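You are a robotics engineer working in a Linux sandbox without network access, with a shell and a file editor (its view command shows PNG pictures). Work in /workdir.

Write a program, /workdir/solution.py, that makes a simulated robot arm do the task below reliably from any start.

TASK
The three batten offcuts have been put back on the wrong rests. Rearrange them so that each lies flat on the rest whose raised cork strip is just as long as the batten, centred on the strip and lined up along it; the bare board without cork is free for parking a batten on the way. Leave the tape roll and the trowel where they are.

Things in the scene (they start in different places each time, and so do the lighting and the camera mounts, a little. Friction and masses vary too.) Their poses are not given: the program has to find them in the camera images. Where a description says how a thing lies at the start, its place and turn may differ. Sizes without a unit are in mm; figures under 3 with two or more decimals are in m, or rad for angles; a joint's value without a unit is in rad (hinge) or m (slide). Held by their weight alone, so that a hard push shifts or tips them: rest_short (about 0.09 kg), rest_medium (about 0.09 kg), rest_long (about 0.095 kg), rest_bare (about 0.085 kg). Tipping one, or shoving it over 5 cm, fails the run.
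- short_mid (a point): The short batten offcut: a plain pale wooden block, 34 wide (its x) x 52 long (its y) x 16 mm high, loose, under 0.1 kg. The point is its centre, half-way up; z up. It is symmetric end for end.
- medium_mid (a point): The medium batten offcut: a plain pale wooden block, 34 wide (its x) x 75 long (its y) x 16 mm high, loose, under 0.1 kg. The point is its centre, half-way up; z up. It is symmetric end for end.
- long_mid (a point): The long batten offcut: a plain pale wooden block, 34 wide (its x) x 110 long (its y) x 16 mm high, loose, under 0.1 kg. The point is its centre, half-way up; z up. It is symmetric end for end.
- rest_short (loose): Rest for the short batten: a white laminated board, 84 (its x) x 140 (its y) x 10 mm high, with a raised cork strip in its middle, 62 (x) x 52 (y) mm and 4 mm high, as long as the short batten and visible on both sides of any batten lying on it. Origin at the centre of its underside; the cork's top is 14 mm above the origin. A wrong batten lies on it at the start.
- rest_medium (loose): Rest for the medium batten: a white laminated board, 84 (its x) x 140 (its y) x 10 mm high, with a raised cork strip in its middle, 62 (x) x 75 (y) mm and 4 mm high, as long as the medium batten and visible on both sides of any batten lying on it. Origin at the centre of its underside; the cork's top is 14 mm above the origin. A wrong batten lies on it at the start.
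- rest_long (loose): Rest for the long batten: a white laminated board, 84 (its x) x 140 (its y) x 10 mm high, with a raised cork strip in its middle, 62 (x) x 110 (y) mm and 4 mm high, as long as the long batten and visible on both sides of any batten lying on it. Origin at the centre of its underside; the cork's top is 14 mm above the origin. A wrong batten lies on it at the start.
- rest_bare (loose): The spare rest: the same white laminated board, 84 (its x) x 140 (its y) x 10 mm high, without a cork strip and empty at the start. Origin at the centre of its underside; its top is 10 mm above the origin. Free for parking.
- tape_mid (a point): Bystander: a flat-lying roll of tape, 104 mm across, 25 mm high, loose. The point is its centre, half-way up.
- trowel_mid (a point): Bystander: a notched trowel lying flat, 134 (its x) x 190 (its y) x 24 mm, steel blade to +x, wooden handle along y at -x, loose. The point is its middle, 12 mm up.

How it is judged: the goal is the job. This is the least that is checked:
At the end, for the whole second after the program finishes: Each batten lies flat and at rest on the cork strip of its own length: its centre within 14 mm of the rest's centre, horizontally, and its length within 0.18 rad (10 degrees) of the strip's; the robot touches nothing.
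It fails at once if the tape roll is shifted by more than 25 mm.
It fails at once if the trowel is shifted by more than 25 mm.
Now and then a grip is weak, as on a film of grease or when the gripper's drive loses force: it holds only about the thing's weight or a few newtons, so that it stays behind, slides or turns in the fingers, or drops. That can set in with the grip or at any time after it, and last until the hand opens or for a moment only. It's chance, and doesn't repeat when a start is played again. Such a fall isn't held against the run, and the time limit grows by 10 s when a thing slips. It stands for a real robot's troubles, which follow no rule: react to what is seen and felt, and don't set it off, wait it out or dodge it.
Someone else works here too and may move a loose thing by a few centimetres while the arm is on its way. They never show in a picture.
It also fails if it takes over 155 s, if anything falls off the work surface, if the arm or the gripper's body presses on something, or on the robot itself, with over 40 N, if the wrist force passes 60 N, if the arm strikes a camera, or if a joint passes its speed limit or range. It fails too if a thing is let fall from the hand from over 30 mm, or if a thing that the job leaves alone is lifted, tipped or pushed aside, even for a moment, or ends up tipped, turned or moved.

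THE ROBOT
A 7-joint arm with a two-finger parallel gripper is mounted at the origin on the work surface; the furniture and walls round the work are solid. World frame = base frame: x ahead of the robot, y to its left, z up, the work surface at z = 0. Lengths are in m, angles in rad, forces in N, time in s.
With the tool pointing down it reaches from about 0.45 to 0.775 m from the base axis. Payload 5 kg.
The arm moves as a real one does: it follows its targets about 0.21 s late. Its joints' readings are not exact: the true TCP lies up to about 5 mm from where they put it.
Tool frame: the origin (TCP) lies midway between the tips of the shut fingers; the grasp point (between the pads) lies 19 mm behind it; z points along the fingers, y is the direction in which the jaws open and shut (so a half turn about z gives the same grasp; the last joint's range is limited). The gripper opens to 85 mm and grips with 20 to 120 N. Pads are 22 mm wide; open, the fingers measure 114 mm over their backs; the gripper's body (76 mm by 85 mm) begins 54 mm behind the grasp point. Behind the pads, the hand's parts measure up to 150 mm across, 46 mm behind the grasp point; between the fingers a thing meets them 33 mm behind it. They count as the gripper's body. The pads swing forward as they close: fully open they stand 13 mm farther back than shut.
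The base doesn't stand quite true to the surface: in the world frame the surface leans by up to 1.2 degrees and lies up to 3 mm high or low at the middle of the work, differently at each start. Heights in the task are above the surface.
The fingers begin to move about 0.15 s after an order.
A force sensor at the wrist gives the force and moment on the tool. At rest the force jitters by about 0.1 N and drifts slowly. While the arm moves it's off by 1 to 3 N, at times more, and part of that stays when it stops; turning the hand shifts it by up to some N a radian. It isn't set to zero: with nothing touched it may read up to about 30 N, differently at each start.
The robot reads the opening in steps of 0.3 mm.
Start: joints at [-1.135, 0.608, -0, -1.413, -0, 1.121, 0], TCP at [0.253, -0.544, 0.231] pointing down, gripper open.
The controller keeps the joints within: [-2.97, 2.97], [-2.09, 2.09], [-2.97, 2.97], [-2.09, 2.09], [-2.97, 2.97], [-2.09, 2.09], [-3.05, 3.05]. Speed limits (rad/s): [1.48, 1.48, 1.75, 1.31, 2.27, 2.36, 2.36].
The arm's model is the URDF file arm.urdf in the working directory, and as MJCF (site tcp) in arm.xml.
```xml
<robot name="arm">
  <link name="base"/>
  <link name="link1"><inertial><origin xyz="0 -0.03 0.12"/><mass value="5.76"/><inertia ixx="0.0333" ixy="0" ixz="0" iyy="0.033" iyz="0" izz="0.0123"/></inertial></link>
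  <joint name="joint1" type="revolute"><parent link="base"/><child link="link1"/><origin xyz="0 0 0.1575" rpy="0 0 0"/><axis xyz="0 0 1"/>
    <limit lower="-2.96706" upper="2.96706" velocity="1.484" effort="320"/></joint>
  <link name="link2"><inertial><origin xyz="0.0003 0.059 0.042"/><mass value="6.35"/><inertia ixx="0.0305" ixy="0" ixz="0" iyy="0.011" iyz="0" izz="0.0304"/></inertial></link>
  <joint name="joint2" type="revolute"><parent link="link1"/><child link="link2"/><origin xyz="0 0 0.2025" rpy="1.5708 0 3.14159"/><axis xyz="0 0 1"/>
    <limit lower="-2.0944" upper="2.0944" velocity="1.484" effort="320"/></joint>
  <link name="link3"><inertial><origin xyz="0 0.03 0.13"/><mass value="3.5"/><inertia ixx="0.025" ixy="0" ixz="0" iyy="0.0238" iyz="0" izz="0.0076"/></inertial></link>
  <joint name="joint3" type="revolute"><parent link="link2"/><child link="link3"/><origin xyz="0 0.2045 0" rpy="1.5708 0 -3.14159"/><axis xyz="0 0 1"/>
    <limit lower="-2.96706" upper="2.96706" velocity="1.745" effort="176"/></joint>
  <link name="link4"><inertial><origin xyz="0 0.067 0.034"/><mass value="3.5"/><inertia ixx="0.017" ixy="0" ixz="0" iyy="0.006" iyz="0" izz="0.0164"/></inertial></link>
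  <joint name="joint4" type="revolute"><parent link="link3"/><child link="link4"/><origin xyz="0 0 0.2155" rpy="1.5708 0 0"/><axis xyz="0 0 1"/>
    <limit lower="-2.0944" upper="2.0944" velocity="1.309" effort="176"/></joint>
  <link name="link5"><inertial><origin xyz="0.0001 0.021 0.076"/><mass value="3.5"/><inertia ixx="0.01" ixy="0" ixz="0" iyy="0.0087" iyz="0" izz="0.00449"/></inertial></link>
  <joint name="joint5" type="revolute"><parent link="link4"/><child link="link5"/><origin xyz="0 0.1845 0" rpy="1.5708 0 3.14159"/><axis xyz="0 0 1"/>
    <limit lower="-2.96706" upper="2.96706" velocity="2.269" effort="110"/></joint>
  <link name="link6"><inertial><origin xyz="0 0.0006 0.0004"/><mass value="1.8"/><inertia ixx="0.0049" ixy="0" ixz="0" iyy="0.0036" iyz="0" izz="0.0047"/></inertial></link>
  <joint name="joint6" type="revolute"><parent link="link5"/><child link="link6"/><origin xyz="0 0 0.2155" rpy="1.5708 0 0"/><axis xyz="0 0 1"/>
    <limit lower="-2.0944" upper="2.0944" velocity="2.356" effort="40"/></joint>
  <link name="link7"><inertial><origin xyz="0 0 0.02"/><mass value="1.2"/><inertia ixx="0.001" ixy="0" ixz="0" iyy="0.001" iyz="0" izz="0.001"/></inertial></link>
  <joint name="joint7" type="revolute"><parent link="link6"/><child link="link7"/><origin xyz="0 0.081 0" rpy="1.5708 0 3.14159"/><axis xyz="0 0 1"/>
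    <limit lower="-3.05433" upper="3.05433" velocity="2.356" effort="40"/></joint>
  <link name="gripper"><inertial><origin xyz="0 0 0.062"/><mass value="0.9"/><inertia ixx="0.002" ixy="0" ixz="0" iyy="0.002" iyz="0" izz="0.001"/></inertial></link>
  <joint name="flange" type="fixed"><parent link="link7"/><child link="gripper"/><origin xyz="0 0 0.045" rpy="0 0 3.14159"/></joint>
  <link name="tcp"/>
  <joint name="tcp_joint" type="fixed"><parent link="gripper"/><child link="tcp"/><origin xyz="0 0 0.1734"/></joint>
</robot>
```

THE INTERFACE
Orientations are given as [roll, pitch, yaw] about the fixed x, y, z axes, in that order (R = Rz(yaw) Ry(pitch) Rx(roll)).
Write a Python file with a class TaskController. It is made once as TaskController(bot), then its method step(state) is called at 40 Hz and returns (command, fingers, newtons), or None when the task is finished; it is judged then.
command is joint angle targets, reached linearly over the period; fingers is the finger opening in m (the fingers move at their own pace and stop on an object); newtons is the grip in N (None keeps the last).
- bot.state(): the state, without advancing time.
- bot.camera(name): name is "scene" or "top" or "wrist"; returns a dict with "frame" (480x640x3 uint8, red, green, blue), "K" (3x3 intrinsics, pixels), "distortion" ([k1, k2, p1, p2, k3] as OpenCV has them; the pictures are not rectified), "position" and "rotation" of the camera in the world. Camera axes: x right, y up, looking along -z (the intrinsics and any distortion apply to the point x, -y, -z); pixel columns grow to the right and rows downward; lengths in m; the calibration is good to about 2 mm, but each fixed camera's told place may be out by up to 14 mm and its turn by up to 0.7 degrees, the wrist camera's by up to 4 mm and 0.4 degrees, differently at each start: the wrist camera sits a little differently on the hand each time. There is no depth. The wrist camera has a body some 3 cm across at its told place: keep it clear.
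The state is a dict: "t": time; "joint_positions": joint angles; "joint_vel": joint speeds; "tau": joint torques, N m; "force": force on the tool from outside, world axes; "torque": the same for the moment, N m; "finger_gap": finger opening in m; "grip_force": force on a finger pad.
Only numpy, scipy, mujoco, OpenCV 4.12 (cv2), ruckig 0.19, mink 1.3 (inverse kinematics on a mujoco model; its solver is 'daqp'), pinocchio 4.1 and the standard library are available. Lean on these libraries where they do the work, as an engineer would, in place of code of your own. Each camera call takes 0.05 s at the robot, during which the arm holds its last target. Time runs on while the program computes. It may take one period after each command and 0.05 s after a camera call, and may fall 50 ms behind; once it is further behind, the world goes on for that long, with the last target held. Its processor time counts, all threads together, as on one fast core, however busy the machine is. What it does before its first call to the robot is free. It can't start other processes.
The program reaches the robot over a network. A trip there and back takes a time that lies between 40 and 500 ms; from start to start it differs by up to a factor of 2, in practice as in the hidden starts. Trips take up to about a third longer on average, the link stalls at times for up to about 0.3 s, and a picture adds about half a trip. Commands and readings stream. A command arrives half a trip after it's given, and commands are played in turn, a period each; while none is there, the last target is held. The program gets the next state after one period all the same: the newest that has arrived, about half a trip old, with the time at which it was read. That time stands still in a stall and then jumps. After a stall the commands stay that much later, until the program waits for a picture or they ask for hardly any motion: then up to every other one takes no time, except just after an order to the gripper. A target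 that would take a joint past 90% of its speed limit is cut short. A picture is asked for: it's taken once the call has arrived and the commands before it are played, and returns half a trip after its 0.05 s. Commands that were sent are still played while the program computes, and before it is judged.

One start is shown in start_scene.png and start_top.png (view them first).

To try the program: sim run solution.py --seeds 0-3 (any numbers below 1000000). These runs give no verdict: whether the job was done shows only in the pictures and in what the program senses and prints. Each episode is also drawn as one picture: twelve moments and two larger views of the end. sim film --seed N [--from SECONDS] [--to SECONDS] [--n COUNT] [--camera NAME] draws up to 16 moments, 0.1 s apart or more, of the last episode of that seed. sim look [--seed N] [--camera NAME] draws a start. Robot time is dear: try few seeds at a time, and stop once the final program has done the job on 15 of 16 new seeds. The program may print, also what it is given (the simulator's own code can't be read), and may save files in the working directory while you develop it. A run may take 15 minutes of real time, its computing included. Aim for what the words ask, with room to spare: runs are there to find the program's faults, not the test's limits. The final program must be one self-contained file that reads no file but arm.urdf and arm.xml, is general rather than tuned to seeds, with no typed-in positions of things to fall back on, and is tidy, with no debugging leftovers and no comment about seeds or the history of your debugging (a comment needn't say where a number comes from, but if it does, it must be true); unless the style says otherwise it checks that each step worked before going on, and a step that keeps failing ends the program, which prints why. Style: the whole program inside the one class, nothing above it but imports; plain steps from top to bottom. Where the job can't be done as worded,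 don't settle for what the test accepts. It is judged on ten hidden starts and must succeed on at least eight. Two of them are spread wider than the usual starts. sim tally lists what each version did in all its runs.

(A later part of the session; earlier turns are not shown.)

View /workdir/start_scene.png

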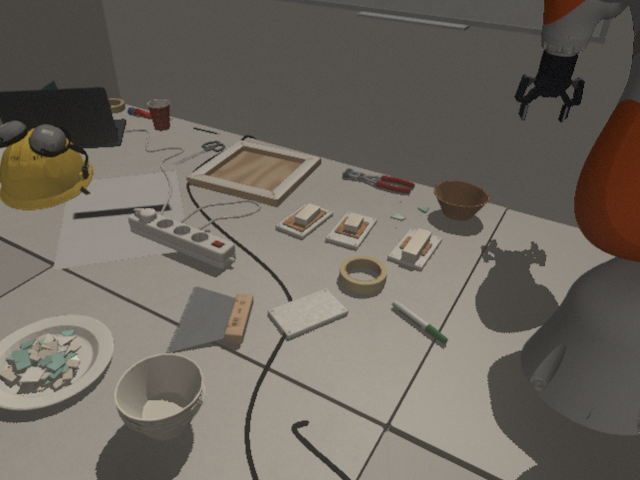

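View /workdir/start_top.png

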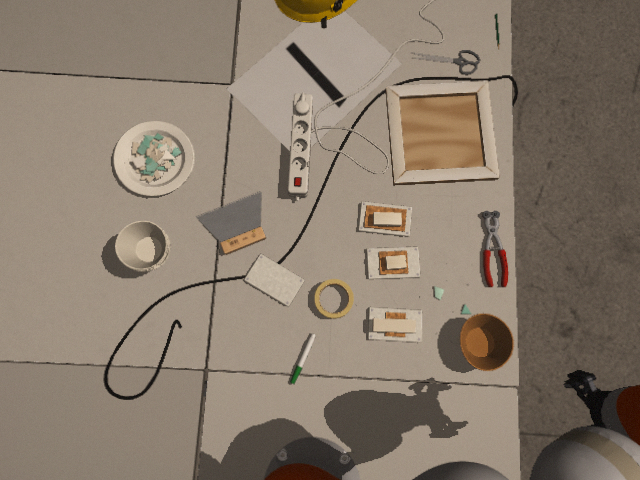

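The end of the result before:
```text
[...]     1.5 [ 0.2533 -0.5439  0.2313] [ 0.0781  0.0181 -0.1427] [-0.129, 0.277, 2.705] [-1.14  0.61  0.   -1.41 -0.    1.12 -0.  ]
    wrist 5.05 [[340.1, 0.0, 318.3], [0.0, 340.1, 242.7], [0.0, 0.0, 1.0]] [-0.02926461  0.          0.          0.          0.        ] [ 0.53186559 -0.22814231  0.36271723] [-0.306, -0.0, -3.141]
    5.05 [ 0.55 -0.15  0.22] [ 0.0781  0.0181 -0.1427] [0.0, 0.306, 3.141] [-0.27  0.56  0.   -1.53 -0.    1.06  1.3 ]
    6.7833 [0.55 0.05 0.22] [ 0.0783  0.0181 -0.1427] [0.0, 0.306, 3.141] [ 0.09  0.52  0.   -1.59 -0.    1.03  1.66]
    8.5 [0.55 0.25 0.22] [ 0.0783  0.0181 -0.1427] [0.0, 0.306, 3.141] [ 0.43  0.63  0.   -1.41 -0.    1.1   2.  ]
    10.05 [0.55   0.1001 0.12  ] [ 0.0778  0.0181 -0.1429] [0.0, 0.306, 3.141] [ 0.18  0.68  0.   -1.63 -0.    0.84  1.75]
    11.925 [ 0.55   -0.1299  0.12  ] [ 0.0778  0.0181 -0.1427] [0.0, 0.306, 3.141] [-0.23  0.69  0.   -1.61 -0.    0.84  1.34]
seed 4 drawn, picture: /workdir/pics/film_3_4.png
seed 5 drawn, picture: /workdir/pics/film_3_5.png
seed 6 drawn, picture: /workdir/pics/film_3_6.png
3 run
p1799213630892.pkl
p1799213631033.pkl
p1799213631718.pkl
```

```bash
cd /workdir; python3 -c "
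import cv2,numpy as np,pickle,glob
rows=[]
for f in sorted(glob.glob('data/p*.pkl')):
    L,tr=pickle.load(open(f,'rb'))
    rows.append(np.hstack([L[i]['frame'][...,::-1] for i in (3,6,7)]))
cv2.imwrite('m.png',np.vstack(rows))
print(L[0].keys(), tr[5][0])
for s,q in tr[:200:8]: print(round(s['t'],3),np.round(q[0],3),np.round(s['joint_positions'][0],3),np.round(s['force'],2),s['finger_gap'],s['grip_force'])
"
```

View /workdir/m.png

```text
dict_keys(['frame', 'K', 'distortion', 'position', 'rotation', 'name', 'st', 'fk']) {'t': 1.6333, 'joint_positions': array([-1.13500202e+00,  6.07804115e-01,  2.06889329e-07, -1.41320216e+00,
        3.42026097e-07,  1.12060140e+00, -2.04305301e-06]), 'joint_vel': array([-0.00021815,  0.00244705, -0.00177556, -0.00013724,  0.00076572,
       -0.0026279 ,  0.00174738]), 'tau': array([ 6.89957593e-01, -5.79873742e+01, -1.01787735e-01,  2.39834121e+01,
       -6.21056199e-01, -2.47017413e-02,  7.11355002e-03]), 'force': array([-3.10851773,  7.90239635,  0.87590546]), 'torque': array([ 0.24429079,  0.12101874, -0.24835634]), 'grip_force': 0.0, 'finger_gap': 0.085312}
0.0 -1.135 -1.135 [-2.99  7.75  0.86] 0.085312 0.0
1.7 -1.131 -1.135 [-2.93  7.72  0.65] 0.085312 0.0
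1.9 -1.107 -1.135 [-3.05  7.73  0.66] 0.085312 0.0
2.108 -1.052 -1.132 [-3.56  7.54  0.85] 0.084968 0.0
2.308 -0.965 -1.115 [-3.71  7.81  0.95] 0.084968 0.0
2.483 -0.853 -1.082 [-4.14  6.65  1.69] 0.084968 0.0
2.7 -0.725 -1.013 [-3.96  7.74  0.77] 0.084968 0.0
2.892 -0.595 -0.922 [-4.64  6.17  0.11] 0.084968 0.0
3.083 -0.475 -0.81 [-2.09  8.28  0.98] 0.084968 0.0
3.292 -0.378 -0.677 [-2.92  7.3   0.31] 0.084968 0.0
3.5 -0.311 -0.547 [-1.71  8.    0.55] 0.084968 0.0
3.667 -0.276 -0.454 [-3.24  8.17 -0.  ] 0.084968 0.0
3.892 -0.266 -0.356 [-2.13  9.01  0.75] 0.084968 0.0
4.092 -0.266 -0.301 [-2.67  7.67  0.48] 0.084968 0.0
4.292 -0.266 -0.275 [-2.67  8.32  1.2 ] 0.084968 0.0
4.508 -0.266 -0.267 [-2.9   7.37  0.89] 0.084968 0.0
5.15 -0.249 -0.266 [-2.88  7.41  0.62] 0.084968 0.0
5.358 -0.1 -0.266 [-2.85  7.24  0.69] 0.084968 0.0
5.567 0.063 -0.26 [-2.77  4.47  1.25] 0.084968 0.0
5.783 0.091 -0.17 [-4.09  4.5   1.71] 0.084968 0.0
5.925 0.091 -0.058 [-2.38  9.92  1.17] 0.084968 0.0
6.167 0.091 0.066 [-3.15  9.49  0.61] 0.084968 0.0
6.833 0.092 0.091 [-2.81  7.48  0.64] 0.084968 0.0
6.975 0.197 0.091 [-3.02  7.5   0.85] 0.084968 0.0
7.217 0.38 0.092 [-3.08  5.99  0.65] 0.084968 0.0
```

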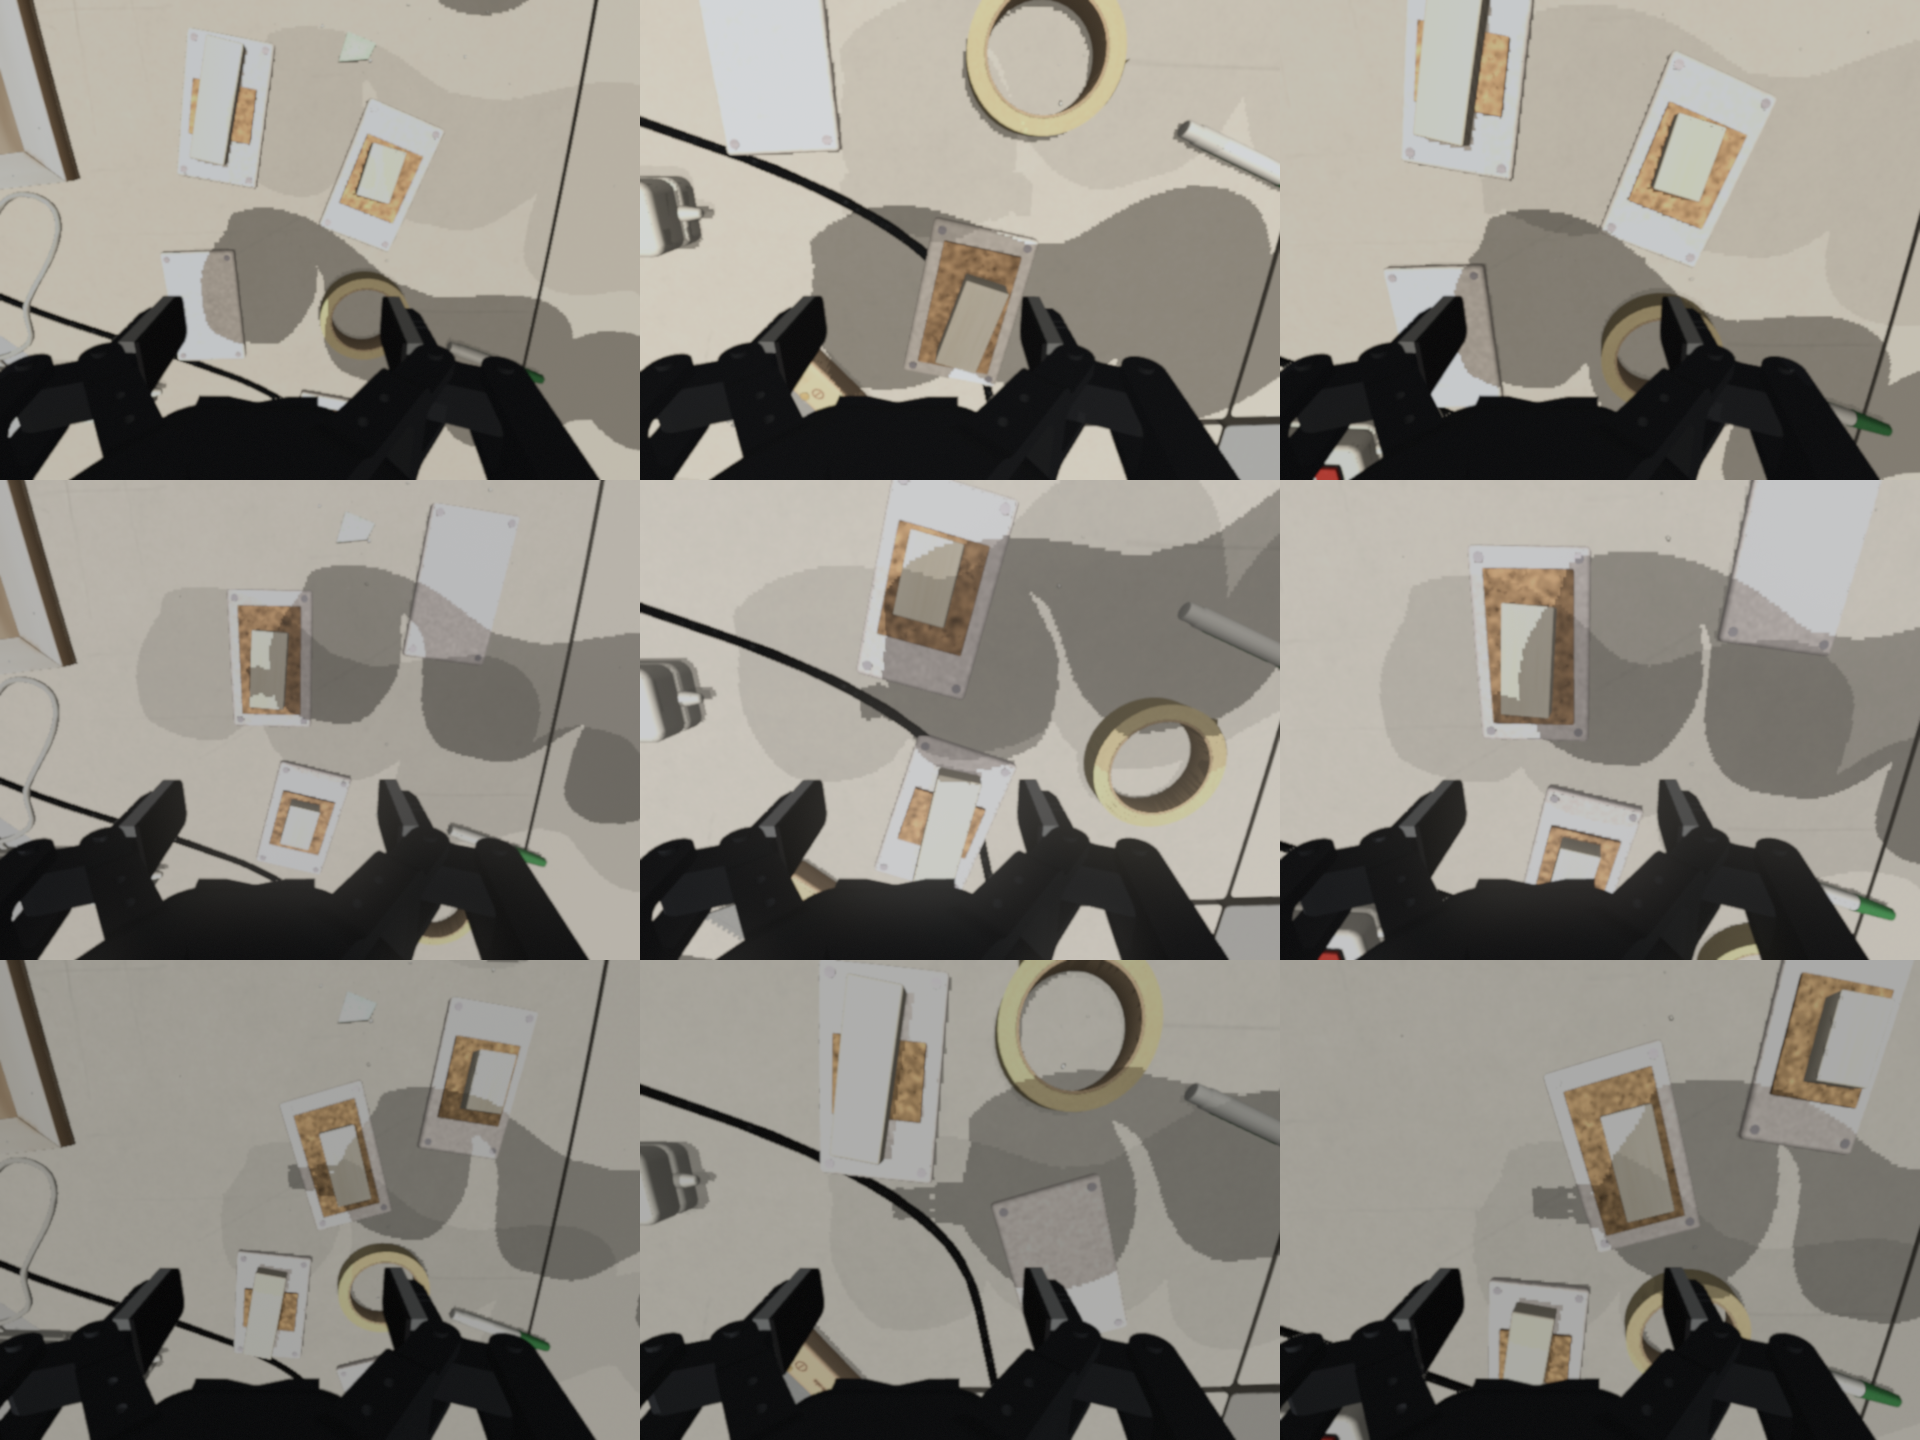

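```bash
cd /workdir; python3 -c "
import cv2,numpy as np,pickle,glob
rows=[]
Ls=[pickle.load(open(f,'rb'))[0] for f in sorted(glob.glob('data/p*.pkl'))]
z=lambda im,x,y,w,h,k:cv2.resize(im[y:y+h,x:x+w,::-1],None,fx=k,fy=k,interpolation=cv2.INTER_CUBIC)
g=lambda im:(255*(im/255.)**.6).astype('uint8')
a=np.hstack([g(z(Ls[1][7]['frame'],110,280,100,120,4)),g(z(Ls[1][7]['frame'],360,280,100,120,4)),g(z(Ls[2][2]['frame'],110,280,100,120,4)),g(z(Ls[2][2]['frame'],360,280,100,120,4))])
b=np.hstack([z(Ls[2][6]['frame'],150,0,200,240,4),z(Ls[2][7]['frame'],250,60,200,240,4)])
cv2.imwrite('m.png',np.vstack([a,b]))
cv2.imwrite('m2.png',np.vstack([z(L[0]['frame'],180,170,320,190,4) for L in Ls[1:]]))
f=Ls[2][6]['frame']
for n,(x,y) in dict(batten=(230,60),board=(285,50),cork=(270,120),table=(120,100),board_sh=(420,270),table_sh=(520,270)).items(): r=f[y-4:y+4,x-4:x+4].reshape(-1,3);print(n,r.mean(0),r.std(0))
"
```

View /workdir/m.png

View /workdir/m2.png

```text
batten [173.984375 174.       172.5625  ] [0.12401959 0.1767767  0.49607837]
board [174.       174.       172.546875] [0.         0.         0.49779789]
cork [157.765625 129.734375  92.78125 ] [4.4149681  4.29477221 3.36558293]
table [166.890625 163.859375 155.203125] [0.68732242 0.55529236 0.61694022]
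board_sh [144.921875 139.59375  134.328125] [1.06513919 1.02650423 1.11879801]
table_sh [158.140625 155.625    146.953125] [0.63411325 0.48412292 0.57090081]
```

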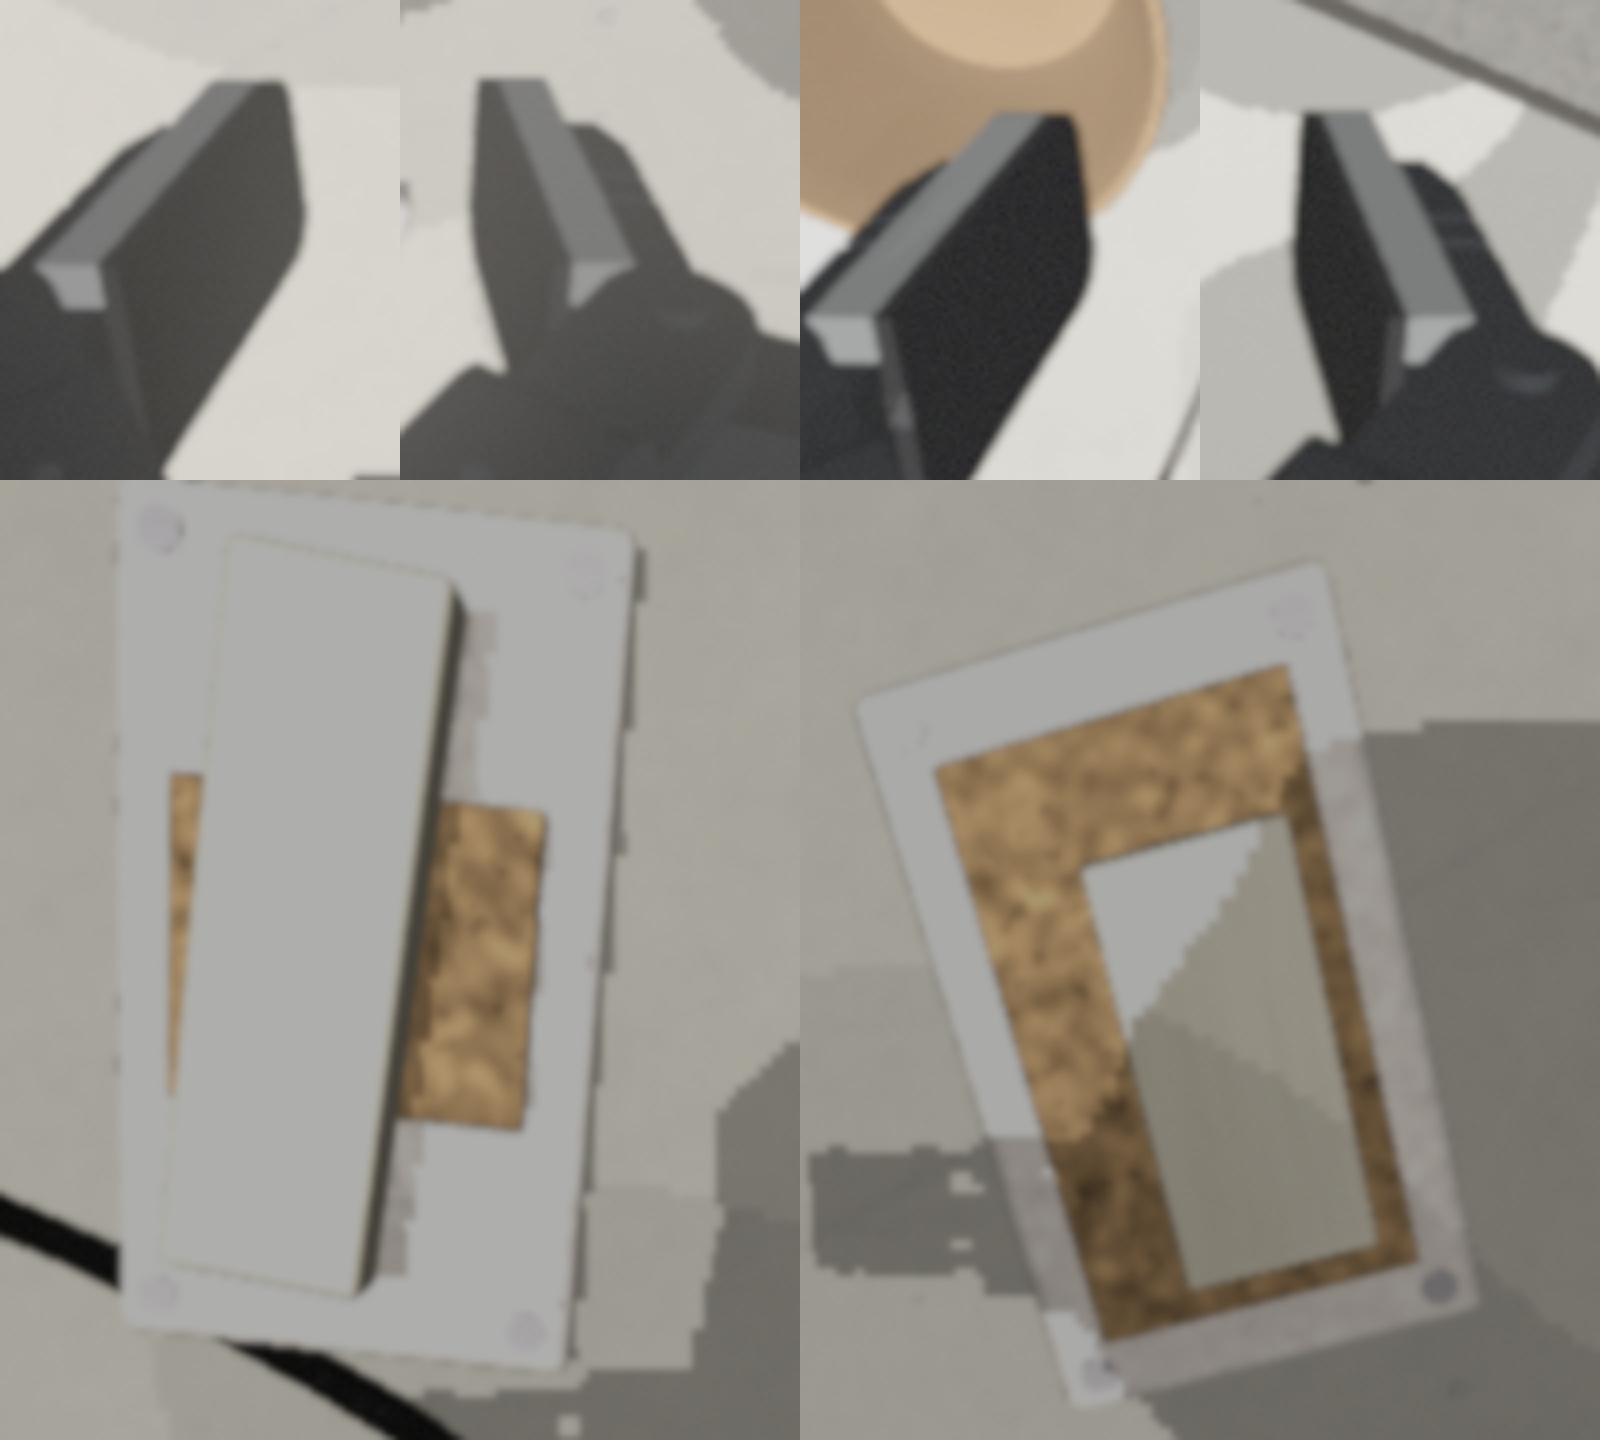

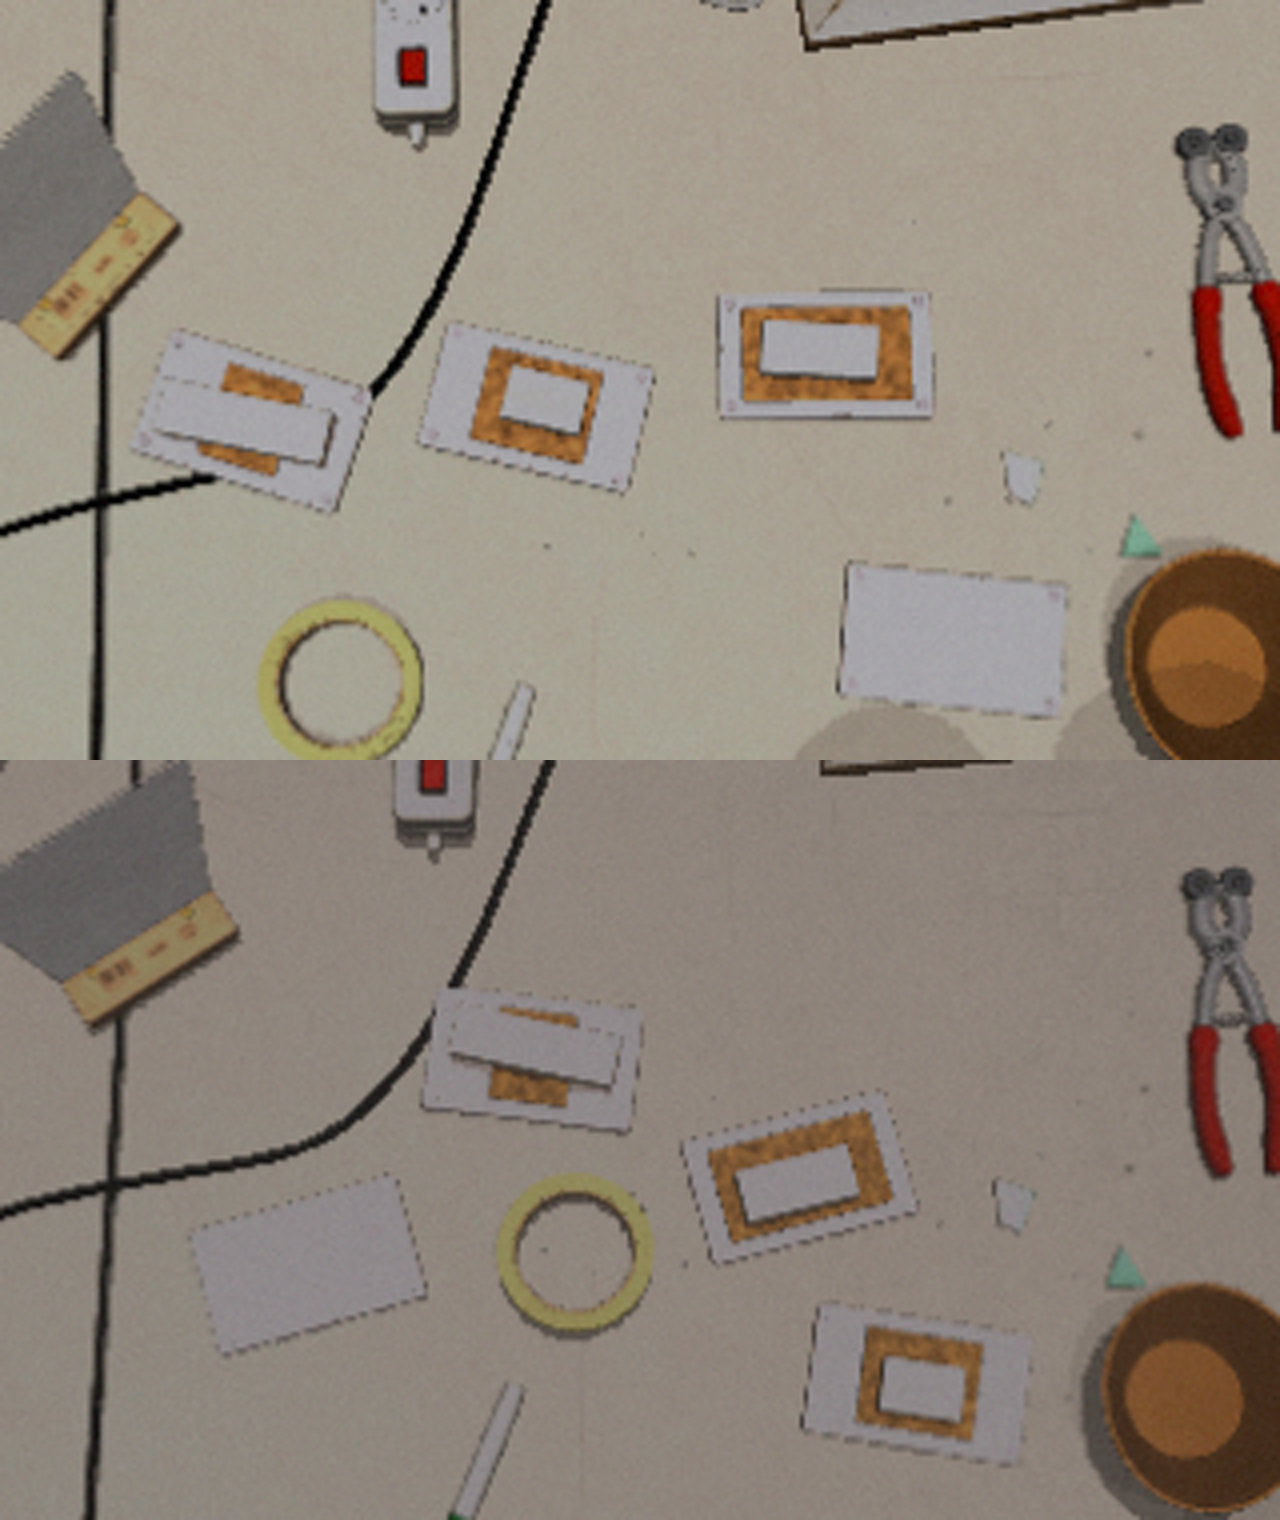

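```bash
cd /workdir; cat > solution.py <<'E'
from types import SimpleNamespace

import cv2
import mink
import mujoco
import numpy as np
import ruckig
from scipy.ndimage import map_coordinates
from scipy.optimize import linear_sum_assignment
from scipy.spatial import cKDTree
from scipy.spatial.transform import Rotation


class TaskController:
    """Moves each batten to the rest whose cork strip is as long as the batten.

    Poses are 4x4 matrices with x across, y along and z up; a thing's origin is the centre of its
    underside. The hand's frame lies at the TCP, turned like the batten it would hold.
    Battens are named by their length, and rests by the length of their cork.
    """

    LENGTHS = (0.052, 0.075, 0.110)
    BARE = 0.0
    NAMES = {0.0: "bare", 0.052: "short", 0.075: "medium", 0.110: "long"}
    BATTEN_WIDTH, BATTEN_HEIGHT = 0.034, 0.016
    BOARD_WIDTH, BOARD_LENGTH, BOARD_TOP = 0.084, 0.140, 0.010
    CORK_WIDTH, CORK_TOP = 0.062, 0.014

    PERIOD = 0.025
    TOOL_IN_HAND = np.array([[0.0, -1, 0], [-1, 0, 0], [0, 0, -1]])
    OPEN, READY, SHUT, GRIP_FORCE = 0.085, 0.062, 0.0, 30.0
    LOOK_HEIGHT, CARRY_HEIGHT = 0.10, 0.058     # TCP above the surface
    GRIP_HEIGHT = 0.0035                        # TCP above the batten's underside

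    def __init__(self, bot):
        self.bot = bot

    # ---------------------------------------------------------------- geometry

    @staticmethod
    def pose(x=0.0, y=0.0, z=0.0, yaw=0.0, pitch=0.0, roll=0.0):
        """Pitch tips the length (about x), roll tips the width (about y)."""
        pose = np.eye(4)
        pose[:3, :3] = Rotation.from_euler("yxz", [roll, pitch, yaw]).as_matrix()
        pose[:3, 3] = x, y, z
        return pose

    @staticmethod
    def yaw(pose):
        return np.arctan2(pose[1, 0], pose[0, 0])

    @staticmethod
    def apply(pose, points):
        return points @ pose[:3, :3].T + pose[:3, 3]

    # ---------------------------------------------------------------- vision

    def picture(self, name):
        """A rectified picture, reduced to its cork-coloured pixels and its edge points."""
        shot = self.bot.camera(name)
        view = SimpleNamespace(K=np.array(shot["K"]), position=np.array(shot["position"]))
        view.axes = Rotation.from_euler("xyz", shot["rotation"]).as_matrix() * [1, -1, -1]
        if name == "wrist":
            view.position += view.axes @ self.camera_shift
        maps = cv2.initUndistortRectifyMap(view.K, np.array(shot["distortion"]), None, view.K,
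                                           shot["frame"].shape[1::-1], cv2.CV_32FC1)
        image = cv2.remap(shot["frame"].astype(np.float32), *maps, cv2.INTER_LINEAR,
                          borderMode=cv2.BORDER_REPLICATE)
        image = cv2.GaussianBlur(image, (0, 0), 0.7) + 1
        bench = np.median(image[100:300:4, 120:520:4], axis=(0, 1))
        red, green, blue = cv2.split((image / bench).astype(np.float32))
        view.cork = ((red > 1.3 * blue) & (red > 1.08 * green) & (red > 0.25)).astype(np.uint8)

        # Colour gradient, with hue weighted up: white on white differs in little else.
        channels = cv2.merge([(red + green + blue) / 3, 1.5 * (red - blue), 1.5 * green - 0.75 * (red + blue)])
        dx = cv2.Sobel(channels, -1, 1, 0, scale=1 / 8)
        dy = cv2.Sobel(channels, -1, 0, 1, scale=1 / 8)
        xx, yy, xy = (np.einsum("ijk,ijk->ij", a, b) for a, b in ((dx, dx), (dy, dy), (dx, dy)))
        strength = np.sqrt((xx + yy + np.hypot(xx - yy, 2 * xy)) / 2)
        floor = max(0.004, 2.0 * np.median(strength[::4, ::4]))
        rows, cols = np.nonzero((strength > floor) & (cv2.erode(view.cork, np.ones((7, 7))) == 0))
        angle = np.arctan2(2 * xy[rows, cols], (xx - yy)[rows, cols]) / 2
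        cos, sin = np.cos(angle), np.sin(angle)
        behind, here, ahead = (map_coordinates(strength, [rows + k * sin, cols + k * cos], order=1)
                               for k in (-1, 0, 1))
        ridge = (here > behind) & (here > ahead)
        behind, here, ahead = behind[ridge], here[ridge], ahead[ridge]
        normals = np.c_[cos, sin][ridge]
        view.points = np.c_[cols, rows][ridge] + normals * ((ahead - behind) / (4 * here - 2 * ahead - 2 * behind))[:, None]
        view.tangents = normals[:, ::-1] * [-1, 1]
        view.weights = np.clip(here / (3 * floor), 0, 1)
        view.tree = cKDTree(self.edge_keys(view.points, view.tangents))
        return view

    @staticmethod
    def edge_keys(points, tangents):
        """Coordinates in which edge points are close if both place and direction agree."""
        cos, sin = tangents.T
        return np.c_[points, 3 * (cos * cos - sin * sin), 6 * cos * sin]

    @staticmethod
    def project(view, points):
        pixels = (points - view.position) @ view.axes @ view.K.T
        return pixels[:, :2] / pixels[:, 2:]

    @staticmethod
    def unproject(view, pixels, height):
        rays = np.c_[pixels, np.ones(len(pixels))] @ np.linalg.inv(view.K).T @ view.axes.T
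        return (view.position + rays * (height - view.position[2]) / rays[:, 2:])[:, :2]

    def is_cork(self, view, points):
        return map_coordinates(view.cork, self.project(view, points).T[::-1], order=0) > 0

    def box_edges(self, view, pose, width, length, bottom, top):
        """The edges of a box that the camera sees, as pairs of ends in the box's frame."""
        eye = self.apply(np.linalg.inv(pose), view.position)
        corners = np.array([[1, 1], [-1, 1], [-1, -1], [1, -1]]) * [width / 2, length / 2]
        edges = []
        for a, b in zip(corners, np.roll(corners, -1, axis=0)):
            middle = (a + b) / 2
            slant = (eye[:2] - middle) @ middle / np.linalg.norm(middle) / eye[2]
            side_pixels = slant * (top - bottom) * view.K[0, 0] / eye[2]
            heights = (top, bottom) if side_pixels > 2.5 else ((top + bottom) / 2,) if side_pixels > 0 else (top,)
            edges += [([*a, z], [*b, z]) for z in heights]
        return edges

    def fit(self, view, pose, edges, freedom, gates=(6, 4, 3, 2, 2, 1.5)):
        """Pulls a model's edges onto the picture's. `freedom` is the expected error of `pose` in
        (x, y, z, yaw, pitch, roll). Returns the pose and the length of edge seen and looked for."""
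        points, along = [], []
        for a, b in np.array(edges):
            count = max(3, int(np.linalg.norm(b - a) / 0.002))
            points.append(np.linspace(a, b, count + 2)[1:-1])
            along.append(np.tile((b - a) / count, (count, 1)))
        points, along = np.vstack(points), np.vstack(along)
        freedom = np.array(freedom)

        def pixels(change, shift=0.0):
            return self.project(view, self.apply(pose @ self.pose(*change * freedom), points + shift))

        change = np.zeros(6)
        for gate in (*gates, None):
            model = pixels(change)
            tangents = pixels(change, along) - model
            tangents /= np.linalg.norm(tangents, axis=1, keepdims=True)
            normals = tangents[:, ::-1] * [-1, 1]
            distance, index = view.tree.query(self.edge_keys(model, tangents))
            error = np.sum((view.points[index] - model) * normals, axis=1)
            weight = view.weights[index] * (np.abs(np.sum(view.tangents[index] * normals, axis=1)) < 0.35)
            if gate is None:
                break
            weight *= (distance < gate + 1) / (1 + (3 * error / gate) ** 2)
            slope = np.stack([np.sum((pixels(change + d) - model) * normals, axis=1) / 0.01
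                              for d in 0.01 * np.eye(6)], axis=1)
            change += np.linalg.solve(slope.T * weight @ slope + np.eye(6), slope.T @ (weight * error) - change)
        seen = np.sum(weight * (distance < 2.5) * np.exp(-(error / 1.2) ** 2)) * 0.002
        return pose @ self.pose(*change * freedom), seen, len(points) * 0.002

    def rectangles(self, view, centre, radius, height, width, length, count, cell=0.0015):
        """The (x, y, yaw) of the level rectangles near `centre` that the edge points support best."""
        points = self.unproject(view, view.points, height)
        along = self.unproject(view, view.points + view.tangents, height) - points
        half = int((radius + length / 2 + width / 2) / cell)
        near = np.linalg.norm(points - centre, axis=1) < (half - 1) * cell
        points, weights = points[near] - centre, view.weights[near]
        direction = np.arctan2(along[near, 1], along[near, 0])
        wide, long = round(width / cell / 2), round(length / cell / 2)
        within = np.hypot(*np.ogrid[-half:half + 1, -half:half + 1]) * cell < radius
        found = []
        for yaw in np.radians(np.arange(-90, 90, 3)):
            turn = self.pose(yaw=yaw)[:2, :2]
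            cells = np.rint(points @ turn / cell).astype(int) + half
            score = 0
            for axis, gap, run in ((0, wide, long), (1, long, wide)):
                chosen = np.abs(np.cos(direction - yaw - axis * np.pi / 2)) < 0.25
                grid = np.zeros(within.shape, np.float32)
                grid[tuple(cells[chosen].T)] = weights[chosen]
                grid = cv2.dilate(grid, np.ones((1, 3) if axis else (3, 1)))
                grid = cv2.boxFilter(grid, -1, (1, 2 * run) if axis else (2 * run, 1), normalize=False)
                score = score + np.roll(grid, gap, axis) + np.roll(grid, -gap, axis)
            score = score * within
            for _ in range(min(count, 4)):
                i, j = np.unravel_index(score.argmax(), score.shape)
                found.append((score[i, j], *(centre + turn @ (np.array([i, j]) - half) * cell), yaw))
                score[max(0, i - 3):i + 4, max(0, j - 3):j + 4] = 0
        best = []
        for _, x, y, yaw in sorted(found, reverse=True):
            if all(np.hypot(x - a, y - b) > 3 * cell or abs(np.sin(yaw - c)) > 0.15 for a, b, c in best):
                best.append((x, y, yaw))
            if len(best) == count:
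                break
        return best

    def cork_length(self, view, pose):
        """Which cork strip, if any, shows on a board at `pose`."""
        x, y = np.meshgrid(np.arange(-0.030, 0.0301, 0.001), np.arange(-0.068, 0.068, 0.001))
        points = np.c_[x.ravel(), y.ravel(), np.full(x.size, self.CORK_TOP)]
        rows = self.is_cork(view, self.apply(pose, points)).reshape(x.shape).sum(axis=1) >= 5
        return min(self.NAMES, key=lambda length: np.sum(rows != (np.abs(y[:, 0]) < length / 2)))

    def rest_edges(self, view, pose, name):
        edges = self.box_edges(view, pose, self.BOARD_WIDTH, self.BOARD_LENGTH, 0, self.BOARD_TOP)
        if name != self.BARE:
            edges += self.box_edges(view, pose, self.CORK_WIDTH, name, self.BOARD_TOP, self.CORK_TOP)
        return edges
E
cat > t1.py <<'E'
import pickle,glob,time,numpy as np,cv2
from solution import TaskController as T
from scipy.spatial.transform import Rotation
class B:
    def camera(s,n): return s.c
b=B(); c=T(b); c.camera_shift=np.zeros(3)
def und(s): return cv2.undistort(s['frame'],s['K'],s['distortion'])[...,::-1].copy()
def draw(im,v,P,E,col,k=2):
    for e in E:
        a=(c.project(v,c.apply(P,np.array(e,float)))+.5)*k-.5
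        cv2.line(im,*[tuple(int(x*16) for x in p) for p in a],col,1,cv2.LINE_AA,4)
if __name__=='__main__':
  out=[]
  for f in sorted(glob.glob('data/p*.pkl')):
    L,_=pickle.load(open(f,'rb'))
    for i in range(2,8):
        b.c=L[i]; t=time.time(); v=c.picture('wrist'); t=time.time()-t
        H=np.eye(4); H[:3,3]=L[i]['fk'][0]; H[:3,:3]=L[i]['fk'][1]@c.TOOL_IN_HAND
        E=[]
        for s in (-1,1):
            x=s*.0425
            E+=[([x,-.011,.013],[x,.011,.013]),([x,.011,.013],[x,.011,.04]),([x,-.011,.013],[x+s*.007,-.011,.013]),([x+s*.007,-.011,.016],[x+s*.007,-.011,.03])]
        P,s,n=c.fit(v,H,E,[.003]*3+[0,0,0],gates=(14,10,8,6,4,3,2,2))
        print(round(t,3),len(v.points),(np.linalg.inv(H)@P)[:3,3].round(4),round(s/n,2))
        if i==7:
            im=cv2.resize(und(b.c),None,fx=3,fy=3); draw(im,v,P,E,(0,0,255),3)
            for p in v.points: im[int(p[1]*3+1.5)%1440,int(p[0]*3+1.5)%1920]=(0,255,0)
            out.append(im[750:1250,200:1500])
  cv2.imwrite('m.png',np.vstack(out))
E
python3 t1.py
```

View /workdir/m.png

```text
0.05 27149 [-0.0028 -0.0042  0.0006] 0.53
0.031 14939 [ 0.001   0.0006 -0.0083] 0.46
0.029 14912 [-0.0004 -0.0013 -0.0051] 0.41
0.03 15260 [ 0.001   0.0004 -0.0083] 0.51
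0.031 13594 [ 0.0009  0.0007 -0.0082] 0.5
0.028 14314 [-0.0026 -0.0037 -0.0005] 0.63
0.036 26475 [-0.0018 -0.0021 -0.0012] 0.64
0.03 13543 [-0.0017 -0.0015 -0.0018] 0.63
0.026 14128 [-0.0017 -0.0015 -0.0018] 0.62
0.028 15487 [-0.0018 -0.0015 -0.0018] 0.61
0.027 14004 [-0.0017 -0.0011 -0.0016] 0.6
0.025 12350 [-0.0017 -0.0013 -0.0018] 0.64
0.044 25993 [-0.003  -0.0015  0.005 ] 0.63
0.029 14042 [-0.001   0.0016  0.0002] 0.39
0.033 14499 [ 0.0007  0.0037 -0.0032] 0.5
0.034 15923 [-0.003  -0.0009  0.0045] 0.58
0.032 15256 [ 0.0003  0.0037 -0.0022] 0.47
0.029 12952 [ 0.0006  0.0041 -0.0031] 0.5
```

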